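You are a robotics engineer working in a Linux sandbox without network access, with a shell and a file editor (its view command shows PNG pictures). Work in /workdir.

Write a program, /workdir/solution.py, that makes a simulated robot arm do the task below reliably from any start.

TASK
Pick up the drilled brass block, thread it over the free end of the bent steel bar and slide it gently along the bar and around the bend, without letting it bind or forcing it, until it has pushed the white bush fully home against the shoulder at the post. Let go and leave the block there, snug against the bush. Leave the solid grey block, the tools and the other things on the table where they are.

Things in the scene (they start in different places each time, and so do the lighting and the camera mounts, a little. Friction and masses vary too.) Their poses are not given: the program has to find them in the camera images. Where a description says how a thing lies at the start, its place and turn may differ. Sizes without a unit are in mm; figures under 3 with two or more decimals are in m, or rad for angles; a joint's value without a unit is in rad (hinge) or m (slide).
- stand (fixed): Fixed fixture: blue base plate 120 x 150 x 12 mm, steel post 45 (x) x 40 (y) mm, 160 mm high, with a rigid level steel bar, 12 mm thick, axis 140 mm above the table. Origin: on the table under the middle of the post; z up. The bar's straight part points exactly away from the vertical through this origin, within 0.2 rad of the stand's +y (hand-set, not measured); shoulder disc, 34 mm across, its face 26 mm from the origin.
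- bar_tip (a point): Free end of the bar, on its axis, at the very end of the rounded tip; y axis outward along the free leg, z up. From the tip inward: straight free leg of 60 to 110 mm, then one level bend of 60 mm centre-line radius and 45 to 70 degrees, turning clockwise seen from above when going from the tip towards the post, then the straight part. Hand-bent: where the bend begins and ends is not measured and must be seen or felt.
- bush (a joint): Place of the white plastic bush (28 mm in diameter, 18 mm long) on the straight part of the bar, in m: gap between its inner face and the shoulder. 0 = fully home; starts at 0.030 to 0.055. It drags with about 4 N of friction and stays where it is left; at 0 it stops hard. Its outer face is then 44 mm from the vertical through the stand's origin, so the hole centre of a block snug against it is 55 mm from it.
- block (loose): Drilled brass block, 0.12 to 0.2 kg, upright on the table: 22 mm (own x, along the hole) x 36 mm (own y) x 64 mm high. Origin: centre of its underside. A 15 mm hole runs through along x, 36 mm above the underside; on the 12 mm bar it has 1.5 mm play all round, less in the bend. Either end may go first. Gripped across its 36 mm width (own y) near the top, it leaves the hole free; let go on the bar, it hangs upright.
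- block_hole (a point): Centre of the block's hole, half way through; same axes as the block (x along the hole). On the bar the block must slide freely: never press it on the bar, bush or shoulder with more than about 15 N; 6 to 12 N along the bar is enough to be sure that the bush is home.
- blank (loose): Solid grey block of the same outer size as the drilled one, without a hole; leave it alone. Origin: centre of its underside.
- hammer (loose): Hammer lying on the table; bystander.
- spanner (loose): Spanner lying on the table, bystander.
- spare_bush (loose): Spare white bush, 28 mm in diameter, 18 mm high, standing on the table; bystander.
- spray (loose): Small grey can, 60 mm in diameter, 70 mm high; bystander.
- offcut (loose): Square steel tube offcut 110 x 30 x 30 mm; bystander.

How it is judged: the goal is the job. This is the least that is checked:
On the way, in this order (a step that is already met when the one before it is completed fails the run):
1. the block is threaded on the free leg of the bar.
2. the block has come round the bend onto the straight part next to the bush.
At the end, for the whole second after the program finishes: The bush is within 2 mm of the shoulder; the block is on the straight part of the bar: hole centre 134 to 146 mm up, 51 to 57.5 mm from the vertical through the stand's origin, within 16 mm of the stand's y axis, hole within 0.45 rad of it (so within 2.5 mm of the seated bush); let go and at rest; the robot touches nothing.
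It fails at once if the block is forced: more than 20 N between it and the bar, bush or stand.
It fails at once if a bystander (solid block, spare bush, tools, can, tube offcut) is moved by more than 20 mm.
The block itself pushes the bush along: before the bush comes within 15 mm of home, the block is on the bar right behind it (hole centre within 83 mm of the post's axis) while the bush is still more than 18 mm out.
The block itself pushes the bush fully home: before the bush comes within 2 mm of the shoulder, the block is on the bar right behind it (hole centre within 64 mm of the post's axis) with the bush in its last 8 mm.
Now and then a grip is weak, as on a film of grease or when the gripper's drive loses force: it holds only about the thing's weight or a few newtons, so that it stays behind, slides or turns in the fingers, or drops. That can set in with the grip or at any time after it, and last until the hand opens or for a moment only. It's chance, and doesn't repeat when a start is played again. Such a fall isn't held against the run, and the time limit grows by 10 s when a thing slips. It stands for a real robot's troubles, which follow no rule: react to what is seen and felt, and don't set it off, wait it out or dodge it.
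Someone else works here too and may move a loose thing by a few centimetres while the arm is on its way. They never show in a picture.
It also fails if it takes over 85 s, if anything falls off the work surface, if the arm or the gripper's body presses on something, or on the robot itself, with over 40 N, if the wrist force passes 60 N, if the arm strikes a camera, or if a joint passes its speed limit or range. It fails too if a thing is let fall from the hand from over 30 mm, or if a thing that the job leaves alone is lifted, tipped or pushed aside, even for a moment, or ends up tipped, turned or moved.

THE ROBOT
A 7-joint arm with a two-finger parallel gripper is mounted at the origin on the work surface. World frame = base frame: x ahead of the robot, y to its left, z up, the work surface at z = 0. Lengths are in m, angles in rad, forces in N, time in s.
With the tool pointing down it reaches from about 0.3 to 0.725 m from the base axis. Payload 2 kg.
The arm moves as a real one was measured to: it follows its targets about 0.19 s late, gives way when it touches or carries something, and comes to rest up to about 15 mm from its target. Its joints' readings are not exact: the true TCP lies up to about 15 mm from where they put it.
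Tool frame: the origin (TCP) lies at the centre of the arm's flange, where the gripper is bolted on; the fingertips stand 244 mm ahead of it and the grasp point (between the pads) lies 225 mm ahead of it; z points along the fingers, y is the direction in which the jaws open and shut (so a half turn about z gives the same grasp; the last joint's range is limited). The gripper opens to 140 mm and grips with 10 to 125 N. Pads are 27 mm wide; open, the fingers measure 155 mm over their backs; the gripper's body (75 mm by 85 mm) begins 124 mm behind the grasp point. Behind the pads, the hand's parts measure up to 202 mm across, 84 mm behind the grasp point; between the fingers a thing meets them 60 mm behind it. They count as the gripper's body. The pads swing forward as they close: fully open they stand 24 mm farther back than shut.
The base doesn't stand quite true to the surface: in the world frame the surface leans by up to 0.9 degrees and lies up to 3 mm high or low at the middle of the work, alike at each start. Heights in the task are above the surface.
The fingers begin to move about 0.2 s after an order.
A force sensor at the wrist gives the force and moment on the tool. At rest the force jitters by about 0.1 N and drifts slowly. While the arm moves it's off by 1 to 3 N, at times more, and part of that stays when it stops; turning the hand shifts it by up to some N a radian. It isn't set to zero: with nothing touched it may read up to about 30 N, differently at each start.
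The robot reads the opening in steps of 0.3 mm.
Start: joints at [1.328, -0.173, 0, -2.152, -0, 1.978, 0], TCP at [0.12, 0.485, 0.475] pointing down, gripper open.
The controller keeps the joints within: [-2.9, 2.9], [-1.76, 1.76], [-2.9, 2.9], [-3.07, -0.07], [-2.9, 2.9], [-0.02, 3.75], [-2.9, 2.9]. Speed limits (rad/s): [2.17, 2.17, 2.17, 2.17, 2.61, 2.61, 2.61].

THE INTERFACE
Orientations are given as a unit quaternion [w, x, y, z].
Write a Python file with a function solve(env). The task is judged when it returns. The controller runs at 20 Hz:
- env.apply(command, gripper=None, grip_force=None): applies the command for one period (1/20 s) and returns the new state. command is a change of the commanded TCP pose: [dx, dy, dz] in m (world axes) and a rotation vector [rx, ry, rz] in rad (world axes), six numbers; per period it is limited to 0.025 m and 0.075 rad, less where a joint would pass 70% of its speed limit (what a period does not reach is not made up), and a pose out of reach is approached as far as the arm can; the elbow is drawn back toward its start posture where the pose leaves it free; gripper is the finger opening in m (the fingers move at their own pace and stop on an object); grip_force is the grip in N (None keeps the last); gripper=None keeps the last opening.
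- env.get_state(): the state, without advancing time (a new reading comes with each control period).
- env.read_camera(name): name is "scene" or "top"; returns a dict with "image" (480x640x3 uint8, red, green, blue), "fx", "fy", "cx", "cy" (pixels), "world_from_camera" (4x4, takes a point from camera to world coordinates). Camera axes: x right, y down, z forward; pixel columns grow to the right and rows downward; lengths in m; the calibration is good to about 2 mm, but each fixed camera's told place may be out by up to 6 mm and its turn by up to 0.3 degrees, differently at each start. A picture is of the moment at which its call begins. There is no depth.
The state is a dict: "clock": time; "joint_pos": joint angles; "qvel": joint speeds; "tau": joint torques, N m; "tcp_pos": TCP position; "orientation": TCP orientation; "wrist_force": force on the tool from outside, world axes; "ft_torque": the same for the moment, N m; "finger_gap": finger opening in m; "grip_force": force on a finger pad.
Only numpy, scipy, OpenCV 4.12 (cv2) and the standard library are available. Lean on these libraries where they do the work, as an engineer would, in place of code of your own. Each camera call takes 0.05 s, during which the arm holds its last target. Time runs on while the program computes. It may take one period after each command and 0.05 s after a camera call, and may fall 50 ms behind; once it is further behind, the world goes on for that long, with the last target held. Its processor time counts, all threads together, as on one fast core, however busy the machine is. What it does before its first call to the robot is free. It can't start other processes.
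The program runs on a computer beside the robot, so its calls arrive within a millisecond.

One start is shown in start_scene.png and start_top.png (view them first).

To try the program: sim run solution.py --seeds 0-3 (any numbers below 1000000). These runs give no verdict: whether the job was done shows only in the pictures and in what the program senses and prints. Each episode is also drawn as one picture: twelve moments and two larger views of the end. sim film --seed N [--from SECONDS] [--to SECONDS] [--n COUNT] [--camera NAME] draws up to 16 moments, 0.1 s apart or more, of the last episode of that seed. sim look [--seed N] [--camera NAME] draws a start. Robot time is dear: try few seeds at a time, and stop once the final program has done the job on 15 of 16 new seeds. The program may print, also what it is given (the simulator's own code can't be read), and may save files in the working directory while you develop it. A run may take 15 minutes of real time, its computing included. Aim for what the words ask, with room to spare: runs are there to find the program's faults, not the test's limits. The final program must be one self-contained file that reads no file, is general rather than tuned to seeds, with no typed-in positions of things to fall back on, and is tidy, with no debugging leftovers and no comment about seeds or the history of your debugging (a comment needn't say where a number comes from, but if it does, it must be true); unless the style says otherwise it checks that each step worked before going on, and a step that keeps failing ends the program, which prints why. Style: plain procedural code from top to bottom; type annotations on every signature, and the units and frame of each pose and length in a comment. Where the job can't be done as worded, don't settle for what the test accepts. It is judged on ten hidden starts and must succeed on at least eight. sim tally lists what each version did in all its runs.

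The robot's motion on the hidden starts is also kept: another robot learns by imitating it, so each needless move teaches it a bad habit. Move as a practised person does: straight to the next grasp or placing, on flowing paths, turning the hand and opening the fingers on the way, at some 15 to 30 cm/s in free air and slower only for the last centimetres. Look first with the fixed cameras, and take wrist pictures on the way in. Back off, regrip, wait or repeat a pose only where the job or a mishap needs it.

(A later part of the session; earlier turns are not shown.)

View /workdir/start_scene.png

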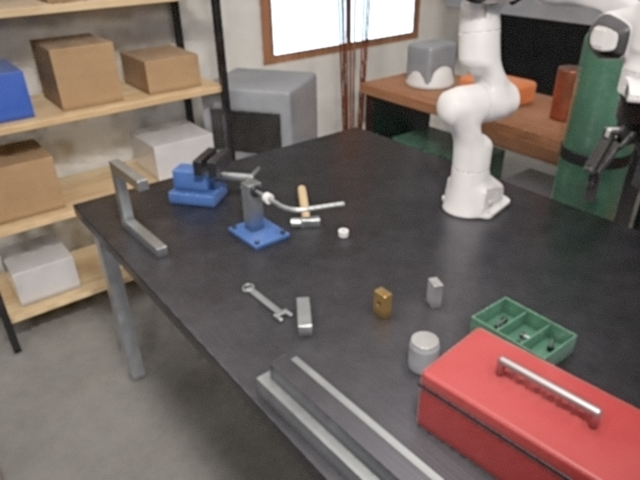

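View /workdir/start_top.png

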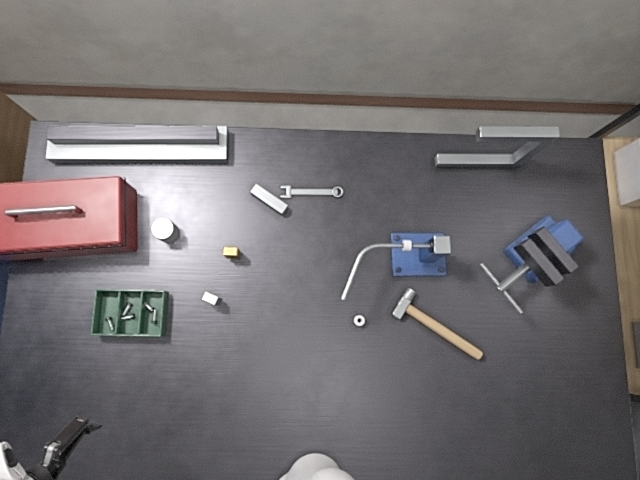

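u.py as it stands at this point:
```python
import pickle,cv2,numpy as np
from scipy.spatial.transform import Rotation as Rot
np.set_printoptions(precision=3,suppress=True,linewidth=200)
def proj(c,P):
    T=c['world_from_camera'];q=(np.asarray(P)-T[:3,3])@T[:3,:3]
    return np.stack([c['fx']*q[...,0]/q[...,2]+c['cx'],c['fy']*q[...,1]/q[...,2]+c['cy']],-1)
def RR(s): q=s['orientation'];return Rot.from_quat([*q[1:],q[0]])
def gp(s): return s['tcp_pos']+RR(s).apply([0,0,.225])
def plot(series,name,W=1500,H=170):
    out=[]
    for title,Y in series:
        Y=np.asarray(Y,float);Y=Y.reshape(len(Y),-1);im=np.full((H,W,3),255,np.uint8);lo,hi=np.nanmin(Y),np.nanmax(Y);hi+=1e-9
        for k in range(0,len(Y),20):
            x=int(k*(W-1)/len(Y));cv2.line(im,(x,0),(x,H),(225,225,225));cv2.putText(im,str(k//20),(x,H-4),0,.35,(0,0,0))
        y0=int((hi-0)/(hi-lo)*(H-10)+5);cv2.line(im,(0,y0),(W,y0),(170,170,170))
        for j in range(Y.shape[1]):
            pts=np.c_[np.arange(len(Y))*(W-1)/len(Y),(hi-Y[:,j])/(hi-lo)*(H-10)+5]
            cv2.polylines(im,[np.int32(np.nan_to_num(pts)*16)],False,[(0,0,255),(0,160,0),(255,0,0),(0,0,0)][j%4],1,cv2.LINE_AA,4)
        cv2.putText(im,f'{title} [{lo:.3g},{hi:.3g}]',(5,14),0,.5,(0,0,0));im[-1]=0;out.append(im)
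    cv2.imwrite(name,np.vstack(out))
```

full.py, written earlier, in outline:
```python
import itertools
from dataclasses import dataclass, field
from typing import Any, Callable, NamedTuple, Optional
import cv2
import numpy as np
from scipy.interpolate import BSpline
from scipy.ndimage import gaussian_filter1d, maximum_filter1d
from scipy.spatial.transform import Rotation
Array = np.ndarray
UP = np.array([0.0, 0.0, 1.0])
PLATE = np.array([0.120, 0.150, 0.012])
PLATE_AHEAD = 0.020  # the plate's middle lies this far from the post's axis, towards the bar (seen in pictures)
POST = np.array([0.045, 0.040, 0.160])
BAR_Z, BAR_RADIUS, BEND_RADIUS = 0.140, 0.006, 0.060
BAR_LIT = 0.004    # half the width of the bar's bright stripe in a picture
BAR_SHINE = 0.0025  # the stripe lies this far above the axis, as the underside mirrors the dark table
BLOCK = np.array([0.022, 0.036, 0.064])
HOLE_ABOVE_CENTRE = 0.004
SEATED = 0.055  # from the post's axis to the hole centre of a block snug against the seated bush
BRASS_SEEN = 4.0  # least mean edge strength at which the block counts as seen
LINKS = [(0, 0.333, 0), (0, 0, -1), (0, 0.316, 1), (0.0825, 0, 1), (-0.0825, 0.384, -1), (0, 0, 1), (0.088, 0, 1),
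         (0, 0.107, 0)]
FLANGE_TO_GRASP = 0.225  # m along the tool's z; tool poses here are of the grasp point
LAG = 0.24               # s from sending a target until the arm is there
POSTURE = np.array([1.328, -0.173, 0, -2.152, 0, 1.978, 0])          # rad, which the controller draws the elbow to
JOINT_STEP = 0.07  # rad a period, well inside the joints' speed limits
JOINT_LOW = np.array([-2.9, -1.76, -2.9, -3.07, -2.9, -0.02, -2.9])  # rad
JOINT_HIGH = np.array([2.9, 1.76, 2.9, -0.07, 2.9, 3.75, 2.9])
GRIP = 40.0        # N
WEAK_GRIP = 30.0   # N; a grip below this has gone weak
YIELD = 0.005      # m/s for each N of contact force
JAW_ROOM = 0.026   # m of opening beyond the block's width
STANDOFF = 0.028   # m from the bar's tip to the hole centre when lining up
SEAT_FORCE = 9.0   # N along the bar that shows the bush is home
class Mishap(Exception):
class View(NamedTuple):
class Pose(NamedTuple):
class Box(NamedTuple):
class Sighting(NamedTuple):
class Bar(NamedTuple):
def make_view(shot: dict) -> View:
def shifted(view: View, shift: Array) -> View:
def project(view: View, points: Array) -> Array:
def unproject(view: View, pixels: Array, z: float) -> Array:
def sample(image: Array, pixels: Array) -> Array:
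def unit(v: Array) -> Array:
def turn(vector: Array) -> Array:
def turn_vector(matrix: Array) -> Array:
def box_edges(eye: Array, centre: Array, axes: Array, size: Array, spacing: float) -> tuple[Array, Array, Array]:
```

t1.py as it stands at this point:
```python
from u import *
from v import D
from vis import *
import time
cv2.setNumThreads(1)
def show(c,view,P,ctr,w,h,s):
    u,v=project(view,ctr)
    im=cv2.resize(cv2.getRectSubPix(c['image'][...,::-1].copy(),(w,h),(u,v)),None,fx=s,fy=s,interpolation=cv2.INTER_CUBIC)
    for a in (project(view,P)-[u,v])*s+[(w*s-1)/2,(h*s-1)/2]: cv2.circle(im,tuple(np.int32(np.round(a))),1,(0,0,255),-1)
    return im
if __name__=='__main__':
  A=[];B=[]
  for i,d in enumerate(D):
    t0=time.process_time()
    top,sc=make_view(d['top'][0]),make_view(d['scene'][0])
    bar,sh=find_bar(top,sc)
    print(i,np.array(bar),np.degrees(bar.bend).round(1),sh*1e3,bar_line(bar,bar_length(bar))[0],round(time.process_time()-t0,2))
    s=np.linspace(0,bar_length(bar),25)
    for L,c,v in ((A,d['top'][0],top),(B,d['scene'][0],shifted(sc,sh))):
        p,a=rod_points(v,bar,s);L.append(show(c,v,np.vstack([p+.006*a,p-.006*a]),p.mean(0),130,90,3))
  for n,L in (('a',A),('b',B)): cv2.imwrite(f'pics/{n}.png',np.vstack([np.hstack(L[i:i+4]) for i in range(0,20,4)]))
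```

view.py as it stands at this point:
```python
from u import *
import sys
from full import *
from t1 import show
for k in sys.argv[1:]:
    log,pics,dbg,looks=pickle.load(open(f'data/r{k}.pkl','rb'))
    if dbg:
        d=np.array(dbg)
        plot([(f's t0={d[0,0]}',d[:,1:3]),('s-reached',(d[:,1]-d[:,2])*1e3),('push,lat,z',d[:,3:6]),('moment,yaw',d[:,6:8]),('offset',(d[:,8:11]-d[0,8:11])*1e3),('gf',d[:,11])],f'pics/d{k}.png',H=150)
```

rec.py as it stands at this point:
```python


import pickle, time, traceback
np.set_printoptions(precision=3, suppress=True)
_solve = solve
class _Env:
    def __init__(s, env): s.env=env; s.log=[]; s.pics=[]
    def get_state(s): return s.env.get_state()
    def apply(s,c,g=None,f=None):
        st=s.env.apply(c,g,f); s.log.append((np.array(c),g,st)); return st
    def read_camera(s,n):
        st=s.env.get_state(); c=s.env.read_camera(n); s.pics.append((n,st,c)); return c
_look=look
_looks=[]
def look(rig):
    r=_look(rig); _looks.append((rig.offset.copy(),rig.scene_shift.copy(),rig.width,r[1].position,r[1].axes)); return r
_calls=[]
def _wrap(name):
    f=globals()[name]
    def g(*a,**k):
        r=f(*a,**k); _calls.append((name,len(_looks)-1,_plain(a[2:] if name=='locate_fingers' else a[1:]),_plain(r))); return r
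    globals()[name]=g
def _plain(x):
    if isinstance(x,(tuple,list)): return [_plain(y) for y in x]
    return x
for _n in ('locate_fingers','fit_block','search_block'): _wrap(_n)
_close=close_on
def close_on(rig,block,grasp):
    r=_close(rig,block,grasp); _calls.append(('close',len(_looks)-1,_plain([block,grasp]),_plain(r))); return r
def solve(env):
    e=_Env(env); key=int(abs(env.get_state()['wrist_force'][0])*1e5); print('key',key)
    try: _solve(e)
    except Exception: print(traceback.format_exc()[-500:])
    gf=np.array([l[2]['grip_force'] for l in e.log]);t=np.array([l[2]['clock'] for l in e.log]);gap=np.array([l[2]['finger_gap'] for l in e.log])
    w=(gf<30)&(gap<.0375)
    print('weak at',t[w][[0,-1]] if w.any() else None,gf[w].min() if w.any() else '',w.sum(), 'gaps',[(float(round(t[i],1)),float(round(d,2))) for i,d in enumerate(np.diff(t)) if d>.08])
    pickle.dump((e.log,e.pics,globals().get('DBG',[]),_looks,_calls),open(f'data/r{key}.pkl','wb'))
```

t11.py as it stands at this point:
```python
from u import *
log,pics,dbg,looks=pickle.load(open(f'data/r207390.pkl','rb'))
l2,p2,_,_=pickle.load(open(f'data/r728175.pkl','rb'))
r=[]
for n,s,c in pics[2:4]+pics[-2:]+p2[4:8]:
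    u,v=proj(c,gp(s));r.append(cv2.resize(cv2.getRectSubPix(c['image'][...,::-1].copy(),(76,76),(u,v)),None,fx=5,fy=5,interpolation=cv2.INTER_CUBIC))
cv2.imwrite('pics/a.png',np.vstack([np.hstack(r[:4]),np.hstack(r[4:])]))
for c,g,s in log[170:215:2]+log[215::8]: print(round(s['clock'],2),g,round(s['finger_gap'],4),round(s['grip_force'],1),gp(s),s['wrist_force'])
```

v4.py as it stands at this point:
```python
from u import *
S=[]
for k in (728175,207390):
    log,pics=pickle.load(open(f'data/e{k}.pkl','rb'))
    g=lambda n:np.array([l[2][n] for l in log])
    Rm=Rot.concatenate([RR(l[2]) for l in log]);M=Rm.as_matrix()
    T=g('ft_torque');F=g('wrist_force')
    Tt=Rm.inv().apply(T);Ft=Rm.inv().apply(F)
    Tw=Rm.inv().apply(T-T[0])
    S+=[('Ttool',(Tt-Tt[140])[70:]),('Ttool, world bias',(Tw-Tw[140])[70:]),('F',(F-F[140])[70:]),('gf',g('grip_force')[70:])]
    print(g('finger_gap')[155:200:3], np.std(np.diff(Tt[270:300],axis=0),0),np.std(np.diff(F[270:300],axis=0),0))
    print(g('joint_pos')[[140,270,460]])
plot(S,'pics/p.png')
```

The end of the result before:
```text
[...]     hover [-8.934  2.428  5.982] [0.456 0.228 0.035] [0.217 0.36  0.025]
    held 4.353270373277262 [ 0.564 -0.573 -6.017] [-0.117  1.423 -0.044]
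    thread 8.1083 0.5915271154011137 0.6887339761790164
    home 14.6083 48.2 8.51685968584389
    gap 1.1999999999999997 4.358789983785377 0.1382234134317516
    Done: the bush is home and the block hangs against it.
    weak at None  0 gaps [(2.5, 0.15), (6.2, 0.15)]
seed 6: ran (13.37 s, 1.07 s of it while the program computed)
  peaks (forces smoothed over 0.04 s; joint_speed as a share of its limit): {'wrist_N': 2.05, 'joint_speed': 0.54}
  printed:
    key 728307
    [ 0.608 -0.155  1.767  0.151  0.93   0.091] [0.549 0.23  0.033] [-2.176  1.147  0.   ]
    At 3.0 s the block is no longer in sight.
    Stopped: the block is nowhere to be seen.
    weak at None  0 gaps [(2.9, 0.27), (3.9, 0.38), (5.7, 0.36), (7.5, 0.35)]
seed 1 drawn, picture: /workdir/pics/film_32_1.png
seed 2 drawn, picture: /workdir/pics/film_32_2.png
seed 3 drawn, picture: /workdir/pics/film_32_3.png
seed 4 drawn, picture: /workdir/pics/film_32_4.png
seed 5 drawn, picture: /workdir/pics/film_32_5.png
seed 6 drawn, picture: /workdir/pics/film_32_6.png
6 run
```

```bash
cd /workdir; cat > view.py <<'E'
from u import *
import sys
from full import *
from t1 import show
def load(k): return pickle.load(open(f'data/r{k}.pkl','rb'))
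def views(pics,looks,i):
    off,sh,w,p,A=looks[i];(_,s0,t),(_,s1,c)=pics[2*i:2*i+2]
    return [make_view(t),shifted(make_view(c),sh-(read_pose(s1).position-read_pose(s0).position))],(t,c),s0,Pose(p,A)
def fingerpts(v,tool,gap):
    B=finger_boxes(tool,gap);P=[]
    for b in B:
        p,o,ol=box_edges(v.eye,*b,.006);P.append(p[ol&~hidden(v.eye,p+.001*o,B)])
    return np.vstack(P)
if __name__=='__main__':
  T=[];PL=[]
  for k in sys.argv[1:]:
    log,pics,dbg,looks,calls=load(k);n=0
    for name,i,a,r in calls:
        if i<1 or name not in('locate_fingers','fit_block') or i>6: continue
        V,C,s,tool=views(pics,looks,i)
        if name=='locate_fingers': ims=[show(c,v,fingerpts(v,Pose(tool.position+r,tool.axes),s['finger_gap']),tool.position-.01*tool.axes[:,2],64,64,3) for c,v in zip(C,V)]
        else:
            b=Pose(*r[1]);cover=[Box(*x) for x in a[-1]]
            ims=[show(c,v,block_edges(v,b,cover)[0]+j*r[2],b.position,48,48,4) for j,(c,v) in enumerate(zip(C,V))]
        im=np.hstack(ims);cv2.putText(im,f'{k} {i} {s["clock"]:.1f}',(2,12),0,.4,(0,255,255));T.append(im)
    if dbg:
        d=np.array(dbg)[:200];PL+=[(f'{k} push,lat,z',d[:,3:6]),('offset,yaw',np.c_[(d[:,8:11]-d[0,8:11])*1e3,d[:,7]])]
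  T+=[T[0]*0]*(-len(T)%4)
  cv2.imwrite('pics/a.png',np.vstack([np.hstack(T[i:i+4]) for i in range(0,len(T),4)]))
  plot(PL,'pics/p.png',W=1200,H=120)
E
python3 view.py 207390 54465 659980 1645317 318706 728307
```

View /workdir/pics/a.png

View /workdir/pics/p.png

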